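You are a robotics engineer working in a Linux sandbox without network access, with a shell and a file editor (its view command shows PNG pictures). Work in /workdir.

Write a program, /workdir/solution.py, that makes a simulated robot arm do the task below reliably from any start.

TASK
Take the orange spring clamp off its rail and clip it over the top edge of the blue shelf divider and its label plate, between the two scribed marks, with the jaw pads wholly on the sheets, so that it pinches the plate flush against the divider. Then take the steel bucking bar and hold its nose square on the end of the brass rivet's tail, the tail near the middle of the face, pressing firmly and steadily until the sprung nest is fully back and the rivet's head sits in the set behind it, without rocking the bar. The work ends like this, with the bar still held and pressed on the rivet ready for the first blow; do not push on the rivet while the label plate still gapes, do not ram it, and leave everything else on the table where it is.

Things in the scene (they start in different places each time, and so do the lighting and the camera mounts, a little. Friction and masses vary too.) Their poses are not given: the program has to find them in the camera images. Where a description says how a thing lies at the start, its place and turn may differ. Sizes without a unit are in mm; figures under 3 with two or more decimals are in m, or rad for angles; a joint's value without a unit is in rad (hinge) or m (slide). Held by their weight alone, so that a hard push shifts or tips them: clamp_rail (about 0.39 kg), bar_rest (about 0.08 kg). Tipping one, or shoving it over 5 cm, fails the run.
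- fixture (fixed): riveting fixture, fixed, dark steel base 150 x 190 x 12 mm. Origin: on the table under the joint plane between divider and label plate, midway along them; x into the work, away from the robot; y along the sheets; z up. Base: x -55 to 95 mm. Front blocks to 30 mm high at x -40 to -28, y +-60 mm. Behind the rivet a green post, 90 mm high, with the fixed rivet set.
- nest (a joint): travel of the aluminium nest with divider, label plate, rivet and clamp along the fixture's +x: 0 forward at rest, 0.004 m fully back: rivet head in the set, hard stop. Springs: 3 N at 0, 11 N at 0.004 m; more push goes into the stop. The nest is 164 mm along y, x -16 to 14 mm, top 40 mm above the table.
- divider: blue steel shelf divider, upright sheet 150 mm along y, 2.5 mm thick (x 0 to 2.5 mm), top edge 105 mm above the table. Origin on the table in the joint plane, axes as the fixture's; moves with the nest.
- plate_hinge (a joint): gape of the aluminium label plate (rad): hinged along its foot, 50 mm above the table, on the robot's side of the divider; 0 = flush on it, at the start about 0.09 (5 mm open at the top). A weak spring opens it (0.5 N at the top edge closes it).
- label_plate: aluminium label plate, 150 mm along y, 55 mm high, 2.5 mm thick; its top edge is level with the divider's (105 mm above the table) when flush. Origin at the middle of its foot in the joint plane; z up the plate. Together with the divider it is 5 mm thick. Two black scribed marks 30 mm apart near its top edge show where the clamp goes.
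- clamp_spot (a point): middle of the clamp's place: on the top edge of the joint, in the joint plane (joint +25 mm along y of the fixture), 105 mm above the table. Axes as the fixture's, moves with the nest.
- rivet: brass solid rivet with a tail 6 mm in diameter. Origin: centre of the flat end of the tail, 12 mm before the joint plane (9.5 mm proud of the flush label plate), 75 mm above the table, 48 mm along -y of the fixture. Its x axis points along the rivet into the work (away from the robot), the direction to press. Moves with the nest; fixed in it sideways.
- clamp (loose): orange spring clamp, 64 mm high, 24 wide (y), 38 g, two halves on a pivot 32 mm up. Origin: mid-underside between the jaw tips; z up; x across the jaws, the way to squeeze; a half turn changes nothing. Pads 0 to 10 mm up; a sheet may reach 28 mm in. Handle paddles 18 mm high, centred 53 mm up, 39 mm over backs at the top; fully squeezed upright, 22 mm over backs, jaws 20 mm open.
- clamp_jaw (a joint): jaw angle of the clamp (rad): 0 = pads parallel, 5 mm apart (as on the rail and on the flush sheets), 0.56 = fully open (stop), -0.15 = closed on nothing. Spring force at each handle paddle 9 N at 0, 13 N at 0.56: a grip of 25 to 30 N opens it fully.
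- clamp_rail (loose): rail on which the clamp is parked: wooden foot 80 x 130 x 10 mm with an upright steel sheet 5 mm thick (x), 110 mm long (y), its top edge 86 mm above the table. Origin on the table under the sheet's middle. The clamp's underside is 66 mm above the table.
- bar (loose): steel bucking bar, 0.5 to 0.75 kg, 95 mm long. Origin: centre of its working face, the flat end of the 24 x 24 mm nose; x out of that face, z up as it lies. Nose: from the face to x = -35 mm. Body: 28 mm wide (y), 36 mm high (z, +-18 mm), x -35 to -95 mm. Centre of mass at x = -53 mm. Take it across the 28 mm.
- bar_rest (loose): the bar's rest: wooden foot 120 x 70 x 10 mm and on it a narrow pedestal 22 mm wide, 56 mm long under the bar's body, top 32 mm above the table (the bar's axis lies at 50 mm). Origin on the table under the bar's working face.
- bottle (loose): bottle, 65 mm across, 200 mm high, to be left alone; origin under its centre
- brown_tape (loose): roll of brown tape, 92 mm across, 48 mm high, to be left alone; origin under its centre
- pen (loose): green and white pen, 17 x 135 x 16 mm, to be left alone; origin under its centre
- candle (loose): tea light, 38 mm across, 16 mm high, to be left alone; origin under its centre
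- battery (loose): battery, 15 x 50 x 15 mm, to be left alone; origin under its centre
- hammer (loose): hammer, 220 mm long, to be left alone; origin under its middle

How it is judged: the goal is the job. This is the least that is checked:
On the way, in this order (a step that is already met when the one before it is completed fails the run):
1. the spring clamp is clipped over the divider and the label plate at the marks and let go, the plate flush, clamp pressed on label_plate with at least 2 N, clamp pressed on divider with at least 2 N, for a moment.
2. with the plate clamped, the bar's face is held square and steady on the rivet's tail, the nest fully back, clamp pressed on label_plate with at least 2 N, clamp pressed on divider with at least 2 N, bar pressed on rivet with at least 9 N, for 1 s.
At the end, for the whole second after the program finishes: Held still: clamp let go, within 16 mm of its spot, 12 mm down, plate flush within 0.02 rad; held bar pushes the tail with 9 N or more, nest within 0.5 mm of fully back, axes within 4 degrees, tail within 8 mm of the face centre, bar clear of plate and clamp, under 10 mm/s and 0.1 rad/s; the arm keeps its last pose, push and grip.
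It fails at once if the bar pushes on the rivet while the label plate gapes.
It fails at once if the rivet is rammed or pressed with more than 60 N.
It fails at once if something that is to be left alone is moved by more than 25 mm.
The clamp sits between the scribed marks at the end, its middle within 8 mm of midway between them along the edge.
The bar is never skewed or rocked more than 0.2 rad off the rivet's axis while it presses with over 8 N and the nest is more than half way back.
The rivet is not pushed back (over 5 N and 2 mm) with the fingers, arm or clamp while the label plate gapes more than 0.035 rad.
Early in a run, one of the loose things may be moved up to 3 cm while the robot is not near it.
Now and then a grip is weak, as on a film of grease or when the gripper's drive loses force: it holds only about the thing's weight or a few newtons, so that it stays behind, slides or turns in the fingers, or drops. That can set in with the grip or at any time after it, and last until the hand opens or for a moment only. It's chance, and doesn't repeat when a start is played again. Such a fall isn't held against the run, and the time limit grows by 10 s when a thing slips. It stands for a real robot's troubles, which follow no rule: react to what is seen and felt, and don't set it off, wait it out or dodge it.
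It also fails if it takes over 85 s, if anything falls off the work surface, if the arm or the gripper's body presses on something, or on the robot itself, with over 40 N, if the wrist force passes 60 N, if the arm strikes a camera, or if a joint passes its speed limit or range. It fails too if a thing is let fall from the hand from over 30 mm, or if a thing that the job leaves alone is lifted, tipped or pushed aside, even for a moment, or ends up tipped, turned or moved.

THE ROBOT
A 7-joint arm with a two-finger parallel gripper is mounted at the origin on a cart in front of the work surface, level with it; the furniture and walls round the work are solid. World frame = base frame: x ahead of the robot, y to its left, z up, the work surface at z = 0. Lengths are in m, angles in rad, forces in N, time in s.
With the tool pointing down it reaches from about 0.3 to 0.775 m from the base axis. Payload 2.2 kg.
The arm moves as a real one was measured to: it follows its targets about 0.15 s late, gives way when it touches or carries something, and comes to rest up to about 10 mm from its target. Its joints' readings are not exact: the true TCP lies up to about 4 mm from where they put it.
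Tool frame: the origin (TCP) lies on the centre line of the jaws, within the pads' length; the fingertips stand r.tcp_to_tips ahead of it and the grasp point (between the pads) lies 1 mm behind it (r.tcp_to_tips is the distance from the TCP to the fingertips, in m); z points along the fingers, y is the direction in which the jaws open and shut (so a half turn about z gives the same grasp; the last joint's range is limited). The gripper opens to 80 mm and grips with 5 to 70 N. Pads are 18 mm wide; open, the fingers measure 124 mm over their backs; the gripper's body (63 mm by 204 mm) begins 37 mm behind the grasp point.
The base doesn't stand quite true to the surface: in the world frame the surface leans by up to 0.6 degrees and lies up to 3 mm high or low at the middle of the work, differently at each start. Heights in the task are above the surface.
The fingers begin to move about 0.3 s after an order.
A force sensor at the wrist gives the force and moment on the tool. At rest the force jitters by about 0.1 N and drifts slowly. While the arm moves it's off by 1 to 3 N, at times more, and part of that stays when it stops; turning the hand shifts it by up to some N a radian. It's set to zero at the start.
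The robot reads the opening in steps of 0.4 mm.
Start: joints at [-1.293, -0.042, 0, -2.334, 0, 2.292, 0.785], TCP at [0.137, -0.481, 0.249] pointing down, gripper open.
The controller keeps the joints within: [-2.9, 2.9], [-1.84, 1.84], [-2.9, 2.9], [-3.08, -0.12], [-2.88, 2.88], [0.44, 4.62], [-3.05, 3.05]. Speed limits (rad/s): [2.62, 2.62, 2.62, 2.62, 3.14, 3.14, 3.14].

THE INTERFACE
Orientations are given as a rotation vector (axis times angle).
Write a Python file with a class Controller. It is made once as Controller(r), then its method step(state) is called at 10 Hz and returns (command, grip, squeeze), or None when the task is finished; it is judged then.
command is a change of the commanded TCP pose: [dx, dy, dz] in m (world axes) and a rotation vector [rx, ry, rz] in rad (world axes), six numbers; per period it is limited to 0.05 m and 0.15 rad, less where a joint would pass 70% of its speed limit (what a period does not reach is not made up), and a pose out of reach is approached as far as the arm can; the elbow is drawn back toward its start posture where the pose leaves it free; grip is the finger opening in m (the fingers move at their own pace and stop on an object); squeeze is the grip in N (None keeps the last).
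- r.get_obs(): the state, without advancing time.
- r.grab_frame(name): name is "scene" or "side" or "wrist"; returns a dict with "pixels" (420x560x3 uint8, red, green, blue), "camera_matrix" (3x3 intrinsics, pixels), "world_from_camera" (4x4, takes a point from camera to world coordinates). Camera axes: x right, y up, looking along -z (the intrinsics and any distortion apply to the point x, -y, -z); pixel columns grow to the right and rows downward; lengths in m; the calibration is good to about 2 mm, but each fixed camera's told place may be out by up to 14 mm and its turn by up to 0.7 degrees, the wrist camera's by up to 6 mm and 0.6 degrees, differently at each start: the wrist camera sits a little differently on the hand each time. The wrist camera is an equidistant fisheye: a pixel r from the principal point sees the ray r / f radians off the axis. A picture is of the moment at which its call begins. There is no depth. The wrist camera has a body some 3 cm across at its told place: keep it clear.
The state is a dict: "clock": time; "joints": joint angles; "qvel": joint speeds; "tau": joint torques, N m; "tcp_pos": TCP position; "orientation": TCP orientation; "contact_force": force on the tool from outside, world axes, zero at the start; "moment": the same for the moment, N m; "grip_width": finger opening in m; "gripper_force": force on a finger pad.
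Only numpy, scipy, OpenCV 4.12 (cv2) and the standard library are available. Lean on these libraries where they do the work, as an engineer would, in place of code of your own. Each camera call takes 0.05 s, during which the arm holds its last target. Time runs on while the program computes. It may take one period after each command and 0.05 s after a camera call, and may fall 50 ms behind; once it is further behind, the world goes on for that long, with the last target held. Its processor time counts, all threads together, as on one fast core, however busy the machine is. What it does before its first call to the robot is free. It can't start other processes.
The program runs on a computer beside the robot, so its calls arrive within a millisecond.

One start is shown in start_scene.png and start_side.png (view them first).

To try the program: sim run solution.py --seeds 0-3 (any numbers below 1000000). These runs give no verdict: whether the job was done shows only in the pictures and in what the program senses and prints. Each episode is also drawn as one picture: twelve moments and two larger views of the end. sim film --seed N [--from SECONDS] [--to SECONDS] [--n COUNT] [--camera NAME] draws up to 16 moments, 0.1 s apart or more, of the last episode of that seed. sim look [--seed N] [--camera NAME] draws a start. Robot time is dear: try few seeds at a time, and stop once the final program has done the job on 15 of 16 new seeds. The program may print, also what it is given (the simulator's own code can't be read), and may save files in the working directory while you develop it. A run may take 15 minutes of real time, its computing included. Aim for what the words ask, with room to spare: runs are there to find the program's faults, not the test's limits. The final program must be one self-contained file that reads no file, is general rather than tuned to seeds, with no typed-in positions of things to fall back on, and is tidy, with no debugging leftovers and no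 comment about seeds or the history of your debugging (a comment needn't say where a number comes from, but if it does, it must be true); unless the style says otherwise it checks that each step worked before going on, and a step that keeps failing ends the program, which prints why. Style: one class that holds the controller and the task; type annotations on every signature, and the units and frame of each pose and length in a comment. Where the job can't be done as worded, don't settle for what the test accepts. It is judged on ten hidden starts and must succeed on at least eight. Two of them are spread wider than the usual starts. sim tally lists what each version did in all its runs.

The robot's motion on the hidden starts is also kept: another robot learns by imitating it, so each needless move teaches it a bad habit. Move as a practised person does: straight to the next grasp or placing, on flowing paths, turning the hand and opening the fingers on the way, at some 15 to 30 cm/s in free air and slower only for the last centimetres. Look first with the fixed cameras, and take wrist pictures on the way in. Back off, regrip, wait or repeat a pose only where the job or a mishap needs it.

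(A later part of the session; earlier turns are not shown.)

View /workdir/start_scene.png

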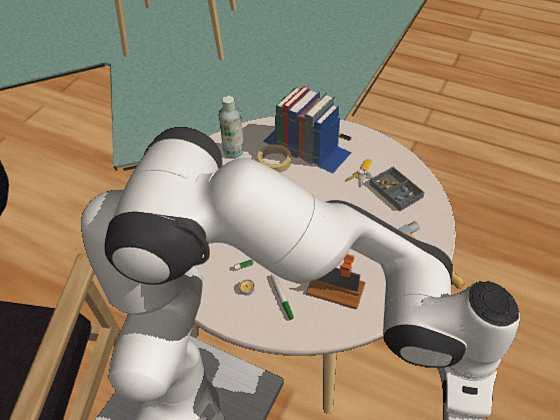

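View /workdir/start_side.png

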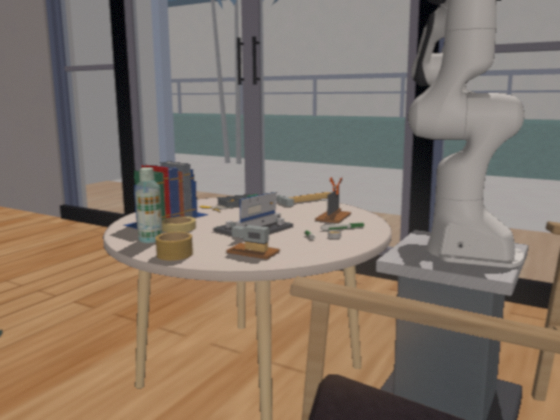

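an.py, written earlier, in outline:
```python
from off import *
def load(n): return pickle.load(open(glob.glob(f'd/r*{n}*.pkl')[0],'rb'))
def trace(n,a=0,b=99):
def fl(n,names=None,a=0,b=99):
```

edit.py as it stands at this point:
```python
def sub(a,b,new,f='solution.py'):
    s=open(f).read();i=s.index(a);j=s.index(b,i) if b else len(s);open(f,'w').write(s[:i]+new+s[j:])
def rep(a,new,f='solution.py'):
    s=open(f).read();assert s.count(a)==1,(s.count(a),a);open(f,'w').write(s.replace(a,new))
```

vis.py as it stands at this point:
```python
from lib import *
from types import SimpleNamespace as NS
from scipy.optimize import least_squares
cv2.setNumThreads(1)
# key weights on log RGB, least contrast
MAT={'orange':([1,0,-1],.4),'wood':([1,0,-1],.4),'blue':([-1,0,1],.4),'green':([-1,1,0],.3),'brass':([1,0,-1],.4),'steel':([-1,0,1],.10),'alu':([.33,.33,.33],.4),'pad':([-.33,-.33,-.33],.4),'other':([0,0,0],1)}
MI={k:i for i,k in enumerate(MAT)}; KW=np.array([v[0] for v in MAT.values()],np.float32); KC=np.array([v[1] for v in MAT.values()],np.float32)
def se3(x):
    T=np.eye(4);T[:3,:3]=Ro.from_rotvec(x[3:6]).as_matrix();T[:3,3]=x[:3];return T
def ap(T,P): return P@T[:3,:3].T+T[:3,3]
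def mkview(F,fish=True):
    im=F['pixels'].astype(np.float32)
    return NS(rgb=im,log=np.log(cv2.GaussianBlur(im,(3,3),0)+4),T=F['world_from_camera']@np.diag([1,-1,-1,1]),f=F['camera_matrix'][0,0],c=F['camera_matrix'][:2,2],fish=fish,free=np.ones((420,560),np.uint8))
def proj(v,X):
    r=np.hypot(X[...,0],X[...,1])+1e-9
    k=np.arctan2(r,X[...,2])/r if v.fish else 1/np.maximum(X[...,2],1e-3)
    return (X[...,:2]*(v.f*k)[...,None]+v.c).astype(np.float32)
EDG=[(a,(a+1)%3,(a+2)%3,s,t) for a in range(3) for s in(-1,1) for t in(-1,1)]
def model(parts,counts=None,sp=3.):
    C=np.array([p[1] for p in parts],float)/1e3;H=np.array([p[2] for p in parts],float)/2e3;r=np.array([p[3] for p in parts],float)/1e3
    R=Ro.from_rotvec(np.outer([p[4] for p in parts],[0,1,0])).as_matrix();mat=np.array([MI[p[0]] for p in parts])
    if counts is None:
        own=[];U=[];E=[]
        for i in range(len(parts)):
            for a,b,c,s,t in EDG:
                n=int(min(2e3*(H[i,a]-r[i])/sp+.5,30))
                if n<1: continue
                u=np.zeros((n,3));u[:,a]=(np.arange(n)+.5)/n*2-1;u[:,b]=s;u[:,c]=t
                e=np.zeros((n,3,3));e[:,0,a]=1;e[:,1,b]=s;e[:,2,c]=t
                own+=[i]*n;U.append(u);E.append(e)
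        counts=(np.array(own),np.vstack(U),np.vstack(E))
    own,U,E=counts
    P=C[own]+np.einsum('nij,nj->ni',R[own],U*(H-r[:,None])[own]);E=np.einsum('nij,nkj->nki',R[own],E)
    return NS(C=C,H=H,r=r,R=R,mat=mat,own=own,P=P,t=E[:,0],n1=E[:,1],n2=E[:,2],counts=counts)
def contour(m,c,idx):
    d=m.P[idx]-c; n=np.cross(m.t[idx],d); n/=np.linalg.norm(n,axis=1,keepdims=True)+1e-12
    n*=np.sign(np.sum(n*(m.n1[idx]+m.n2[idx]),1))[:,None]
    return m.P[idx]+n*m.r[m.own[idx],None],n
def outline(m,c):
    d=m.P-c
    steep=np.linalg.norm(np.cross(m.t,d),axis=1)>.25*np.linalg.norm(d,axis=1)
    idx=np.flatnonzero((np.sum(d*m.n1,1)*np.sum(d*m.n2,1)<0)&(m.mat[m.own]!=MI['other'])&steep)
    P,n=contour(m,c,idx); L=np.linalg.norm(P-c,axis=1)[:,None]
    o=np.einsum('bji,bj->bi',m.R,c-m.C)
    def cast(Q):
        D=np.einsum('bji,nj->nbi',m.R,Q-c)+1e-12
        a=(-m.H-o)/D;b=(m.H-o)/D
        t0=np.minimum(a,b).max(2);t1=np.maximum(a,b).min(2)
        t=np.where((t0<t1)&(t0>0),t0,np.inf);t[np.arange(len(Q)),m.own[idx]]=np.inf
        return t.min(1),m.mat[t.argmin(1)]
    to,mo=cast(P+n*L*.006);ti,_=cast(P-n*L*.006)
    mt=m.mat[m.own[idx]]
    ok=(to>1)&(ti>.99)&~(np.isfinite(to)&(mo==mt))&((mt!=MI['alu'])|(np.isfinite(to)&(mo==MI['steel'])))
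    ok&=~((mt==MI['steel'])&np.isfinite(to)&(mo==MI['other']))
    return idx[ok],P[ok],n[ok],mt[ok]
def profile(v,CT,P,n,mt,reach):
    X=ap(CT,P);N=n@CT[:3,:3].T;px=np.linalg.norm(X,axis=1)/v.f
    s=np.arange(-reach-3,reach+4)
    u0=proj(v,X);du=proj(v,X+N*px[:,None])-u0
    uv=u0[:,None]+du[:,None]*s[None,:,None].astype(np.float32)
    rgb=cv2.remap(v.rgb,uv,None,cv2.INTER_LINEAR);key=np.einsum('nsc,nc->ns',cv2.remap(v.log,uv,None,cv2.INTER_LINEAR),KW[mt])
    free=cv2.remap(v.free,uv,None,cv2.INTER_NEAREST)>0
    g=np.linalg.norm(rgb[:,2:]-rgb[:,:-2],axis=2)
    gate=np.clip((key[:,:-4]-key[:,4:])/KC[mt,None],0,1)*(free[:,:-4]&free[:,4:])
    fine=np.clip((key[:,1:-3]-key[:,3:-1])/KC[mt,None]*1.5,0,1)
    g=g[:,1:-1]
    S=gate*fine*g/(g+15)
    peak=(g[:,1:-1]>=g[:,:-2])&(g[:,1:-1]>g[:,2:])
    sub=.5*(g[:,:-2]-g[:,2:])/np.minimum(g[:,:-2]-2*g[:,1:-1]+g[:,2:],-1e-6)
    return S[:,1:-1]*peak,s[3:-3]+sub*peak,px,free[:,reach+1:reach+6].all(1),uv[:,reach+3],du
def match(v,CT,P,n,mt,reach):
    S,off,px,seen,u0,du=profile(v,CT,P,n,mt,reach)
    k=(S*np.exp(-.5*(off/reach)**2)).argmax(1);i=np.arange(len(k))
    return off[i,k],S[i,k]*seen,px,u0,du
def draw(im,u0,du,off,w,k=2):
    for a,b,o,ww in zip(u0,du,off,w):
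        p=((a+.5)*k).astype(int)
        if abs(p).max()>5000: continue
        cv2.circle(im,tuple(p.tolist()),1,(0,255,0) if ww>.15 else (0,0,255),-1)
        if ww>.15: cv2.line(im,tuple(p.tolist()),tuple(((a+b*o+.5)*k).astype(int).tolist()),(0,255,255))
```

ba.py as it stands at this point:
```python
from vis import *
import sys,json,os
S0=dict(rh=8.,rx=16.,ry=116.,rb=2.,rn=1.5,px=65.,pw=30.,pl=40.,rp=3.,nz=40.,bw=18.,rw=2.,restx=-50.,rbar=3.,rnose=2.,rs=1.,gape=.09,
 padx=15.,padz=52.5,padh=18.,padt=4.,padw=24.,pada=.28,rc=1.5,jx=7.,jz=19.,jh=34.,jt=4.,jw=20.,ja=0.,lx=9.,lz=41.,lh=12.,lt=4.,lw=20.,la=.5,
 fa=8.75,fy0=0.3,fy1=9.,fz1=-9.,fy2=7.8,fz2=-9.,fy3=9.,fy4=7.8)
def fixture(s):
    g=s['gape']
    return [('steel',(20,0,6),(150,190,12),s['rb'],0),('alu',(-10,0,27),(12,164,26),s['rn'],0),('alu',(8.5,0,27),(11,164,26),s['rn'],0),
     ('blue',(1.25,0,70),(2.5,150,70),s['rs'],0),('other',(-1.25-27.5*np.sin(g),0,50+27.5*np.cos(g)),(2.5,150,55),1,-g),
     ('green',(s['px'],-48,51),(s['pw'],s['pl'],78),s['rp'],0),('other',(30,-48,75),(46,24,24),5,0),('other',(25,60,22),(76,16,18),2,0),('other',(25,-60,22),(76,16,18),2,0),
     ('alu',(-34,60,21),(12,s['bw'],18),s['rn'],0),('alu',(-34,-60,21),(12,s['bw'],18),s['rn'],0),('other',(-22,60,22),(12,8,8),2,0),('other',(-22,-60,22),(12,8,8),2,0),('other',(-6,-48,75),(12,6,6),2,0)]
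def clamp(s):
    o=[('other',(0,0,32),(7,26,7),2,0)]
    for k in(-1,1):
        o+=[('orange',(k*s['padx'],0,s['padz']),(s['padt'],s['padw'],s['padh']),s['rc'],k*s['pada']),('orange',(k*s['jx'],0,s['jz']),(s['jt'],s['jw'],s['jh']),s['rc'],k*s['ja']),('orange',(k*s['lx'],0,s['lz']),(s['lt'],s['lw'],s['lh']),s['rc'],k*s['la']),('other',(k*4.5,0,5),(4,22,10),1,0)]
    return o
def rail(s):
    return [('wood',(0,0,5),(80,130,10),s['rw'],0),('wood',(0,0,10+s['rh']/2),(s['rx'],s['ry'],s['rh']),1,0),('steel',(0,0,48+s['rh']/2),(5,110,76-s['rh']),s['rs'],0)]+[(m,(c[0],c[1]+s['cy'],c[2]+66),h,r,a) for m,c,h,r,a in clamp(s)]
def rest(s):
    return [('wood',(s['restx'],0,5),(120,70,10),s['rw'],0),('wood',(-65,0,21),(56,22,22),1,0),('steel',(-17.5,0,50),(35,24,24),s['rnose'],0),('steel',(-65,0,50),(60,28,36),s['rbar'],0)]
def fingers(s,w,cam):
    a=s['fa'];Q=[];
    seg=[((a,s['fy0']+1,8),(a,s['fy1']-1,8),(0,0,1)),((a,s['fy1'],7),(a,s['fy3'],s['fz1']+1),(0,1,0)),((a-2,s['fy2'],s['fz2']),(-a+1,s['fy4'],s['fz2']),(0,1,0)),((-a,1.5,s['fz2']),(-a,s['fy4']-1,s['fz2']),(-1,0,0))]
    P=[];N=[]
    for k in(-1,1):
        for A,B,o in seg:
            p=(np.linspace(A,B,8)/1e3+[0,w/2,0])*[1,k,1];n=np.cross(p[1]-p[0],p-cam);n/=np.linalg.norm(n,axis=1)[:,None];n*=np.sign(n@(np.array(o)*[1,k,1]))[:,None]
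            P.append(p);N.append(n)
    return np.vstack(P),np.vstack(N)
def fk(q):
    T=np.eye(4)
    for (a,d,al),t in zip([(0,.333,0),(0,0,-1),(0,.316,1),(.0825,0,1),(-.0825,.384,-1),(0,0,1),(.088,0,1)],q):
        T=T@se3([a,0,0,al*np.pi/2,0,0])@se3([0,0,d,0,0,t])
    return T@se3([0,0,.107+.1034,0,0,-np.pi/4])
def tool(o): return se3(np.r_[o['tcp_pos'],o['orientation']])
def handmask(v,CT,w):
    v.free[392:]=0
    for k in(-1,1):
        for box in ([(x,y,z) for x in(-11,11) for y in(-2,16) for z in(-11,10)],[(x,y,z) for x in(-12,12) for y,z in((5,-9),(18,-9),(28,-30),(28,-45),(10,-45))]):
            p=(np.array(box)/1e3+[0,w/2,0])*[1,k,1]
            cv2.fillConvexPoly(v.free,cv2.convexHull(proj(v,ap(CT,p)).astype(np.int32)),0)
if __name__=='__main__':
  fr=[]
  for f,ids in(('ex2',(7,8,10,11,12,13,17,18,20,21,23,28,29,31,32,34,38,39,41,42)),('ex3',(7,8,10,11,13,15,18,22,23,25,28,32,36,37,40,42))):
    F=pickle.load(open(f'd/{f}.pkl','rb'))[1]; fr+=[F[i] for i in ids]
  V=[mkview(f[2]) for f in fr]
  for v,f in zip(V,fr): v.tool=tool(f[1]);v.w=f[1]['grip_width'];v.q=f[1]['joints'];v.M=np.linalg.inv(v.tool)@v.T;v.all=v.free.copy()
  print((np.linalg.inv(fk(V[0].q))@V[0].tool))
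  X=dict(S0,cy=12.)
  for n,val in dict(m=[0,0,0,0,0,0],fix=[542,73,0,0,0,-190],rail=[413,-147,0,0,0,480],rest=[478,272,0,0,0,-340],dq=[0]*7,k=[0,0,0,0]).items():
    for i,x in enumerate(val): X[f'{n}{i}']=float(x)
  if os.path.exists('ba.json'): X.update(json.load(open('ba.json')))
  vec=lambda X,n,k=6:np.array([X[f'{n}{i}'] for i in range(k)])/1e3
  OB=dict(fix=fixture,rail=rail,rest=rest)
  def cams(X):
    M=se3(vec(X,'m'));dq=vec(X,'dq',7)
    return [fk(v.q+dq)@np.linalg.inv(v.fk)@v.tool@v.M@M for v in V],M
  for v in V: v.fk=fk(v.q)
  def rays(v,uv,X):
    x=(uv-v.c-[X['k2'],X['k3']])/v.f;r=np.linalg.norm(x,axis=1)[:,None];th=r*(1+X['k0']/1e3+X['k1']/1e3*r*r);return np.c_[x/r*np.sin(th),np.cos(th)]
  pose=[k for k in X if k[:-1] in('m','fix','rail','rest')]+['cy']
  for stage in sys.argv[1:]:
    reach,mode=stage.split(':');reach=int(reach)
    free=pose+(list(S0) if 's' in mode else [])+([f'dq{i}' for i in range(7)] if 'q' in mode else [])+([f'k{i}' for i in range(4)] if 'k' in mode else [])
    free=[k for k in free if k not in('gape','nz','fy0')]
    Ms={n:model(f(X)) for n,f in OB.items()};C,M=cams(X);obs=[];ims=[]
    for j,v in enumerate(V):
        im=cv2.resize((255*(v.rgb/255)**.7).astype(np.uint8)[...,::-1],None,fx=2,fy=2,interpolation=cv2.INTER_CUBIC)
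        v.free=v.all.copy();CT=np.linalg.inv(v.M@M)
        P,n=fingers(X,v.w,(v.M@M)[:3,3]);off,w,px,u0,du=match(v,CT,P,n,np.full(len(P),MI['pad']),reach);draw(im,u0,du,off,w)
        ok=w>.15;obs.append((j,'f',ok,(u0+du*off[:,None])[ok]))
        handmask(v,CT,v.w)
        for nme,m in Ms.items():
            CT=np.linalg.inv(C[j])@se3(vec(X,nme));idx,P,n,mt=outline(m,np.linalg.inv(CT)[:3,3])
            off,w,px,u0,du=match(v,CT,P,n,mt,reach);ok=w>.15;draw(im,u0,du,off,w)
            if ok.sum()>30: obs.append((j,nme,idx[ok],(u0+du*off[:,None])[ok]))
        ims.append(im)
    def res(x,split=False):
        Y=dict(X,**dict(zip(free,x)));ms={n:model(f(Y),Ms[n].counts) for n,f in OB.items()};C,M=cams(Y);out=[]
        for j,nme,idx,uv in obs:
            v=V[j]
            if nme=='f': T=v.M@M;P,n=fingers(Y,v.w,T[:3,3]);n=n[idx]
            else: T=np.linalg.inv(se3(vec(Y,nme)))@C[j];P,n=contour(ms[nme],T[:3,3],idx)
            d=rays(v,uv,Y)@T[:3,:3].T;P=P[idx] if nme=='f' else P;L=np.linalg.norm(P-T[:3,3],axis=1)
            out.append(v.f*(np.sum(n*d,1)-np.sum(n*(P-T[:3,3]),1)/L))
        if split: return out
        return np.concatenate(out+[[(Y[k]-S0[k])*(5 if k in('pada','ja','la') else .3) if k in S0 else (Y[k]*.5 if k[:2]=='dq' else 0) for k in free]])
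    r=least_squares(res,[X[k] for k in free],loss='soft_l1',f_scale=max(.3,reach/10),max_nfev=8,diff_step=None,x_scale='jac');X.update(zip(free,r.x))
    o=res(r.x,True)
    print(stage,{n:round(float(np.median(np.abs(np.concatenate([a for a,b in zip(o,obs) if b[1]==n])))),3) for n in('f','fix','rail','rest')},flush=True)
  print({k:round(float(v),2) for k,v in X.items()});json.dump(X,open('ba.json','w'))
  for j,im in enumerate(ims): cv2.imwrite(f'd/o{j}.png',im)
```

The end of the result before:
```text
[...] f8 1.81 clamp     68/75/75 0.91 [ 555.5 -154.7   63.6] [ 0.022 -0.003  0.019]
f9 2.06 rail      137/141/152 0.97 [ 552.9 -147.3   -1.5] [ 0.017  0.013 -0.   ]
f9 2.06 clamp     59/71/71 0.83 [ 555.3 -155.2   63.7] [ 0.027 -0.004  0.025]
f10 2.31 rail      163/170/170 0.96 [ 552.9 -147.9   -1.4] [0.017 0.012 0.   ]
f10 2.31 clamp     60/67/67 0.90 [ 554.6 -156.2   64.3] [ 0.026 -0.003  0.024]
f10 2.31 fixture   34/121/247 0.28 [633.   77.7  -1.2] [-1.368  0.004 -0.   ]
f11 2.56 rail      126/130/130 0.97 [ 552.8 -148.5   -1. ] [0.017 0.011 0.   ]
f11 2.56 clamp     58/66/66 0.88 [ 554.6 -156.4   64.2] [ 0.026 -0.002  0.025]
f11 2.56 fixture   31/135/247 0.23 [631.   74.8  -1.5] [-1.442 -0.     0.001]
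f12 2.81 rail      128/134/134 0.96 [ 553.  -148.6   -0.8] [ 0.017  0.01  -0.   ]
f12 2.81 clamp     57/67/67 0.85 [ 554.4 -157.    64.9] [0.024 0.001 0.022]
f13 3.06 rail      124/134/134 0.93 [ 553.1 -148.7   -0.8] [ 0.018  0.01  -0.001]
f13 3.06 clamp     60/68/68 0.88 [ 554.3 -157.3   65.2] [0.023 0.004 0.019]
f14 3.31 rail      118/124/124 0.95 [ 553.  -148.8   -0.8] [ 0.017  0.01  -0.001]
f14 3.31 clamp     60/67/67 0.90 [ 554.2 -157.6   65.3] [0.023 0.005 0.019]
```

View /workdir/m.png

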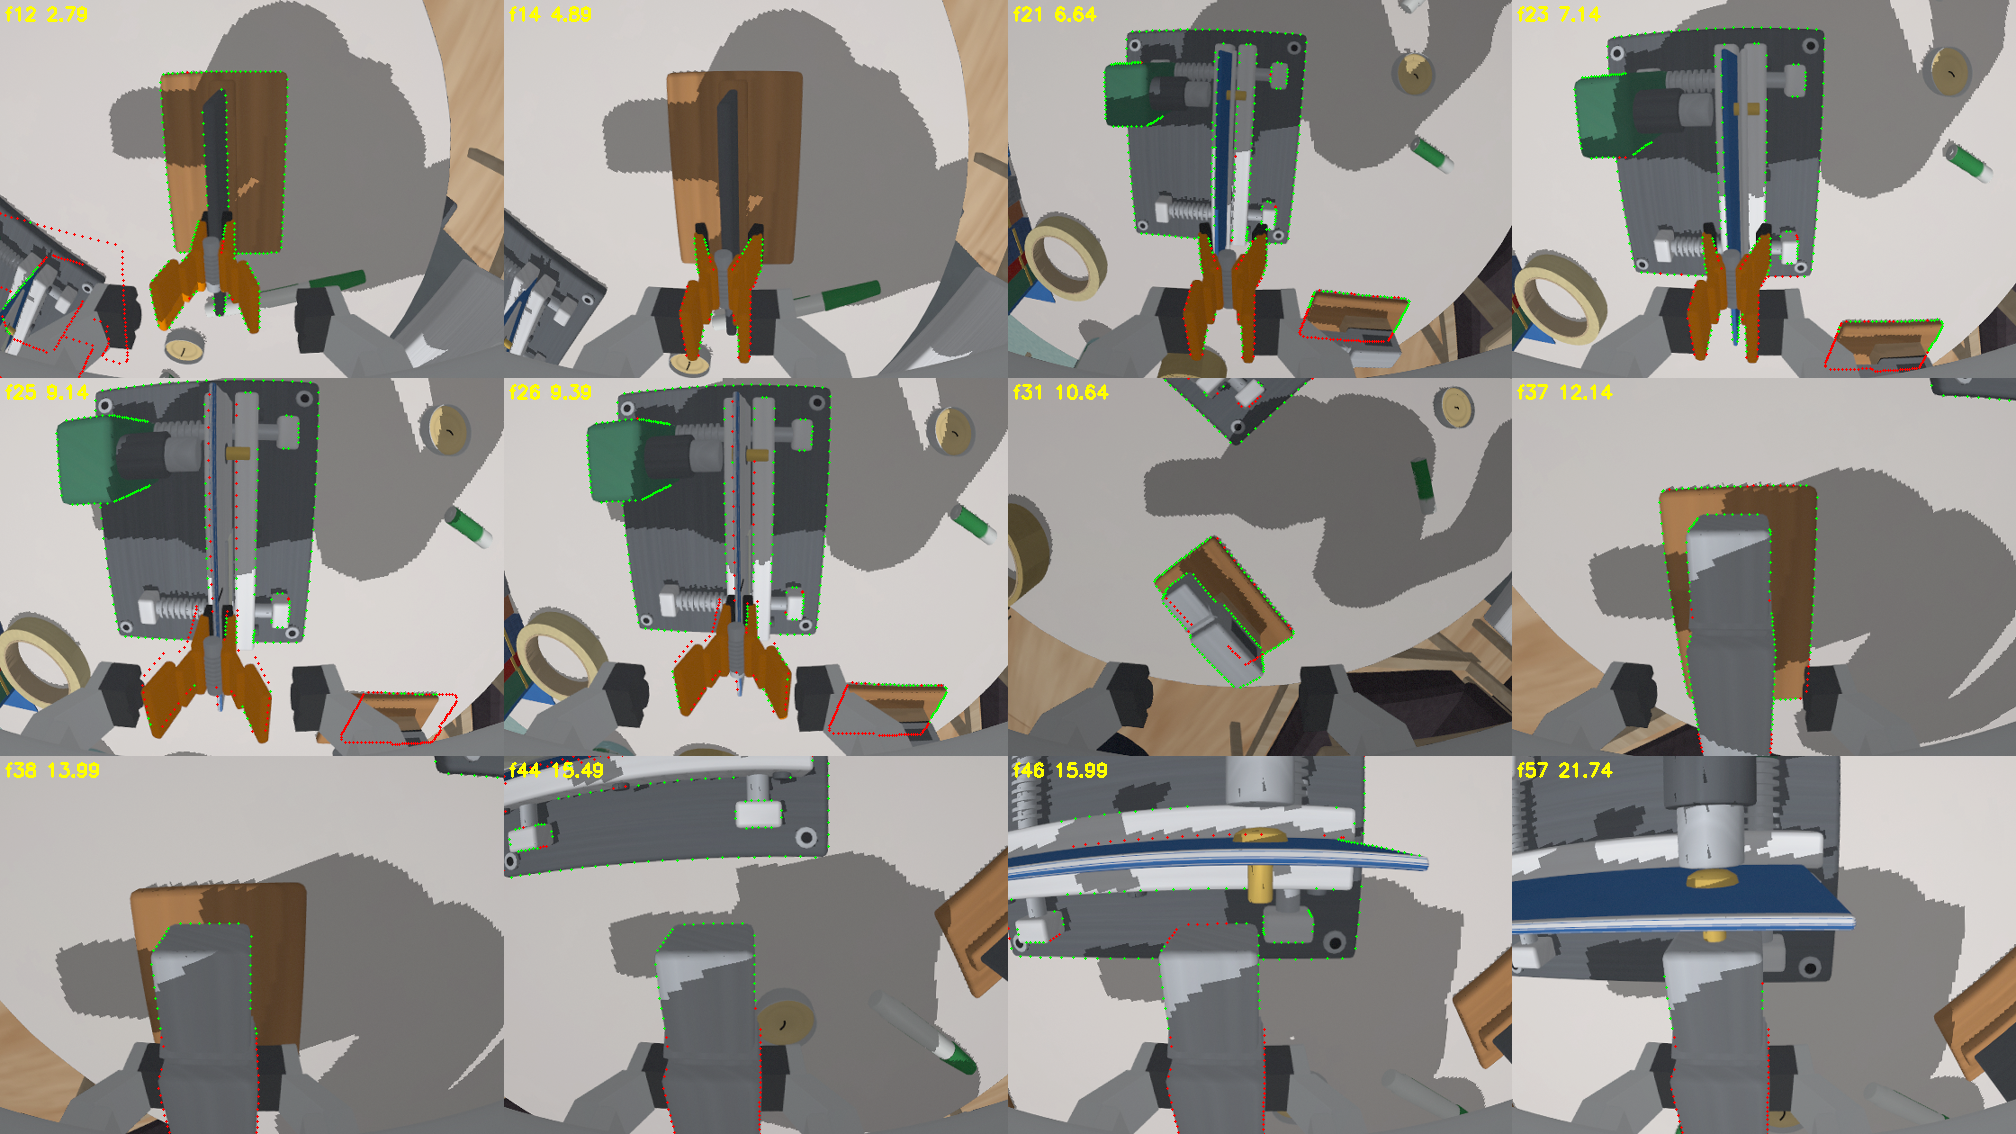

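```bash
cd /workdir; python3 -c "
from an import *
I=[]
for n,ids in((1546,(12,14,23,26)),(1545,(9,14))):
  log,fr,fits=load(n)
  for j in ids:
    f=[x[2] for x in fits if x[0]==j and x[1]=='clamp'][0];c=f.edges.pixels.mean(0).astype(int)-[80,80];c[1]=min(c[1],260);k=4
    z=zoom(fr[j][2]['pixels'],c[0],c[1],160,160,k,1.4,20)
    for p in f.edges.pixels: cv2.circle(z,tuple(((p-c+.5)*k).astype(int).tolist()),2,(0,255,0),-1)
    I.append(z)
fr=pickle.load(open('d/ex3.pkl','rb'))[1]
I+=[zoom(fr[13][2]['pixels'],190,100,160,160,4,1.4,20),zoom(fr[18][2]['pixels'],175,165,160,160,4,1.4,20),zoom(fr[11][2]['pixels'],160,120,160,160,4,1.4,20)]
cv2.imwrite('m.png',np.vstack([np.hstack(I[i:i+3]) for i in (0,3,6)]))"
```

View /workdir/m.png

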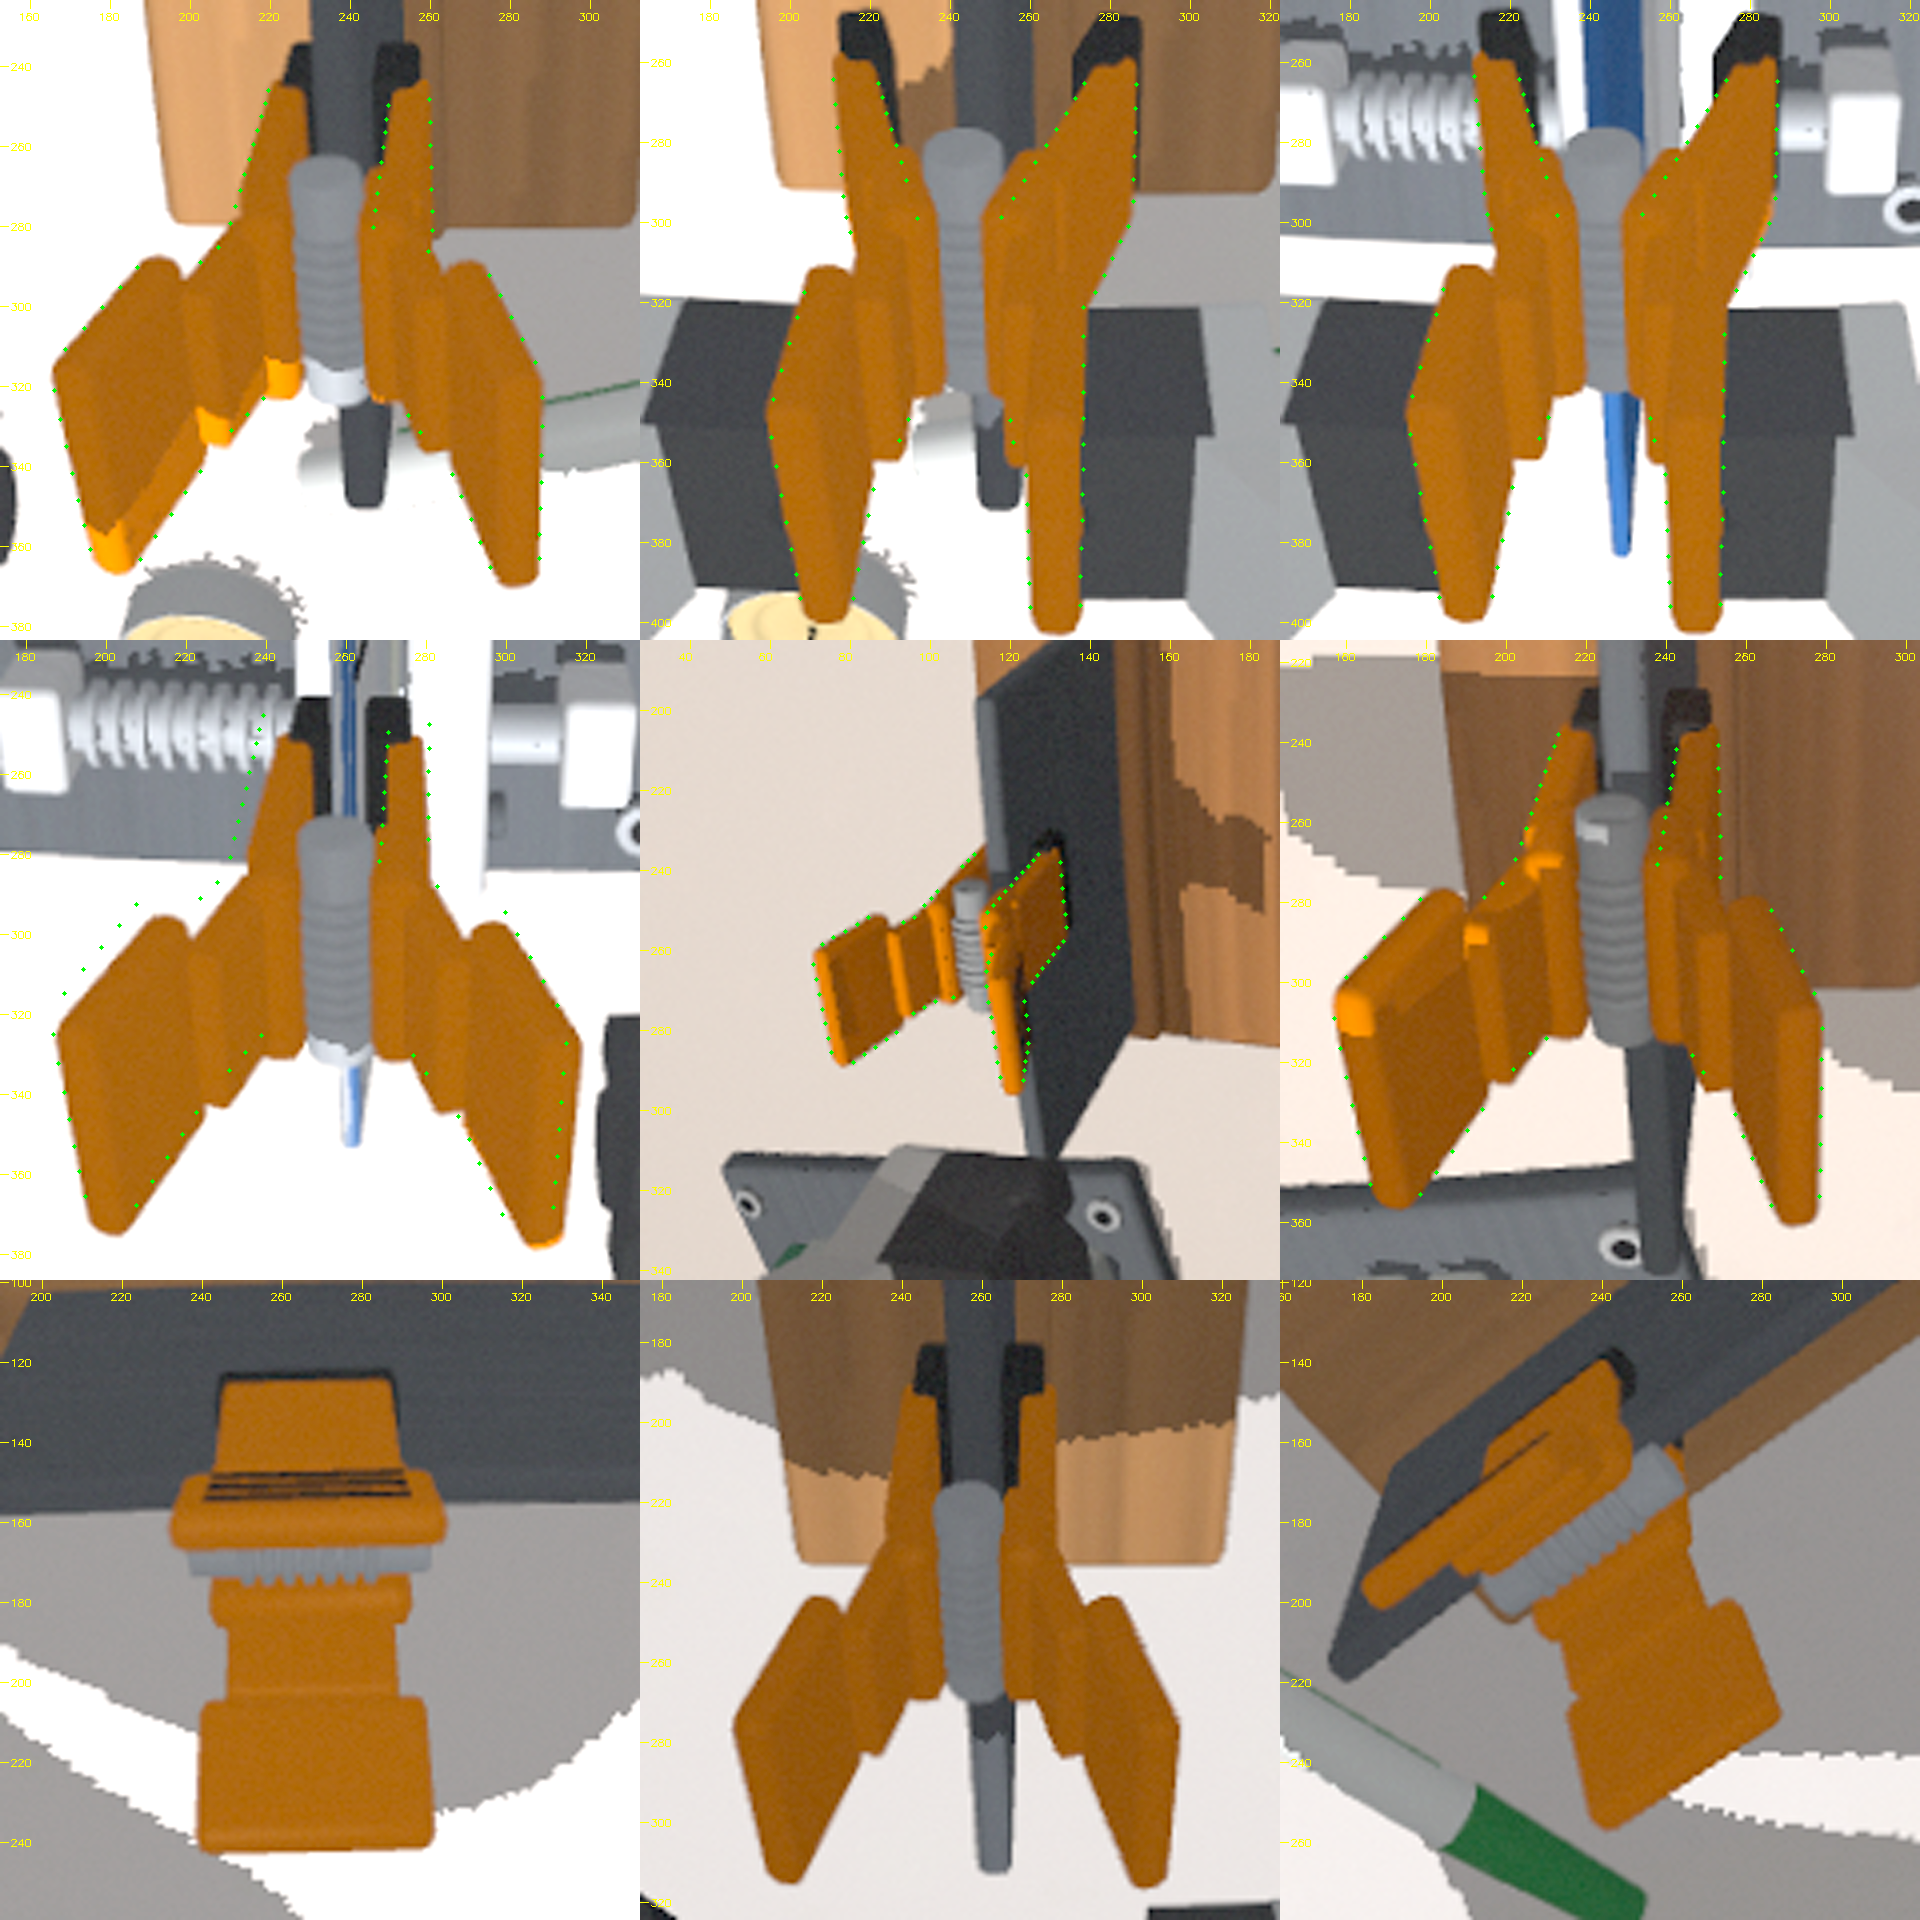

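```bash
cd /workdir; export OMP_NUM_THREADS=1; python3 - <<'E'
from edit import *
import json
rep("n=int(min(2e3*(H[i,a]-r[i])/sp+.5,30))","n=max(1,int(min(2e3*(H[i,a]-r[i])/sp+.5,30)))","vis.py")
rep("'pad':([-.33,-.33,-.33],.4)","'pad':([-.33,-.33,-.33],.3)","vis.py")
rep("('other',(k*4.5,0,5),(4,22,10),1,0)]","('orange',(k*s['hx'],0,s['hz']),(s['ht'],s['hw'],s['hh']),s['rc'],0),('pad',(k*(2.5+s['qt']/2),0,5),(s['qt'],s['qw'],10),1,0)]","ba.py")
rep("S0=dict(","S0=dict(hx=4.5,hz=32,ht=7,hw=20,hh=8,qt=4,qw=24,","ba.py")
rep("jz=20.5,jh=32.","jz=19.,jh=28.","ba.py");rep("lx=9.,lz=41.,lh=14.,lt=4.,lw=20.,la=.5","lx=8.5,lz=39.5,lh=15.,lt=4.,lw=18.,la=.45","ba.py")
rep("'fz1','lh'","'fz1'","ba.py");rep("(5 if k in('pada','ja','la') else 2 if k in('jz','jh','lz') else .3)","(8 if k in('pada','ja','la') else 1.)","ba.py")
rep("(7,26,7),2,0)]","(6,26,6),3,0)]","ba.py")
rep("        ims.append(im)\n","        ims.append(im)\n    obs=[o for o in obs if o[1]!='rest']\n","ba.py");rep("in('f','fix','rail','rest')}","in('f','fix','rail')}","ba.py")
X=json.load(open('ba.json'));X.update(jz=19,jh=28,jx=6.8,lx=8.5,lz=39.5,lh=15,lw=18,la=.45,lt=4,ja=0);json.dump(X,open('ba.json','w'))
E
python3 ba.py 4:sq 3:sq 3:sq 2:sq | sed 's/.*| //'; python3 -c "
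import cv2,numpy as np
I=[cv2.resize(cv2.imread(f'd/o{j}.png')[y:y+320,x:x+320],None,fx=2,fy=2) for j,x,y in((3,310,380),(24,380,200),(26,350,330),(23,320,240),(25,320,240),(1,330,300))]
cv2.imwrite('m.png',np.vstack([np.hstack(I[i:i+3]) for i in (0,3)]))"
```

View /workdir/m.png

```text
[[ 1.     -0.     -0.     -0.    ]
 [ 0.      1.     -0.     -0.    ]
 [ 0.      0.      1.      0.0008]
 [ 0.      0.      0.      1.    ]]
4:sq {'f': 0.194, 'fix': 0.197, 'rail': 0.153}
3:sq {'f': 0.193, 'fix': 0.191, 'rail': 0.152}
3:sq {'f': 0.193, 'fix': 0.191, 'rail': 0.152}
2:sq {'f': 0.193, 'fix': 0.183, 'rail': 0.149}
{'hx': 4.5, 'hz': 32.0, 'ht': 7.0, 'hw': 20.0, 'hh': 8.0, 'qt': 4.0, 'qw': 24.0, 'bx': -0.01, 'by': 0.8, 'bz': 0.62, 'bl': 60.22, 'nl': 34.97, 'rh': 9.59, 'rx': 15.9, 'ry': 119.74, 'rb': 2.42, 'rn': 3.85, 'px': 62.2, 'pw': 29.71, 'pl': 39.81, 'rp': 3.82, 'nz': 40.0, 'bw': 20.28, 'rw': 2.29, 'restx': -55.29, 'rbar': 3.33, 'rnose': 2.08, 'rs': 1.19, 'gape': 0.09, 'padx': 15.32, 'padz': 52.59, 'padh': 18.88, 'padt': 3.79, 'padw': 24.07, 'pada': 0.27, 'rc': 1.38, 'jx': 6.8, 'jz': 19.0, 'jh': 28.0, 'jt': 4.2, 'jw': 20.39, 'ja': 0.0, 'lx': 8.5, 'lz': 39.5, 'lh': 15.0, 'lt': 4.0, 'lw': 18.0, 'la': 0.45, 'fa': 7.8, 'fy0': 0.3, 'fy1': 9.81, 'fz1': -9.0, 'fy2': 7.75, 'fz2': -8.85, 'fy3': 9.46, 'fy4': 7.76, 'cy': 11.6, 'm0': -3.01, 'm1': -4.36, 'm2': 2.26, 'm3': 0.26, 'm4': 8.03, 'm5': 3.76, 'fix0': 544.43, 'fix1': 73.05, 'fix2': 1.97, 'fix3': 7.28, 'fix4': -2.17, 'fix5': -210.37, 'rail0': 418.92, 'rail1': -147.12, 'rail2': 0.3, 'rail3': 3.43, 'rail4': -2.04, 'rail5': 466.88, 'rest0': 493.58, 'rest1': 281.82, 'rest2': 3.16, 'rest3': 0.43, 'rest4': -1.47, 'rest5': -361.52, 'dq0': 0.05, 'dq1': 1.24, 'dq2': 3.87, 'dq3': -1.28, 'dq4': -1.18, 'dq5': 3.4, 'dq6': 7.32, 'k0': 0.0, 'k1': 0.0, 'k2': 0.0, 'k3': 0.0}
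```

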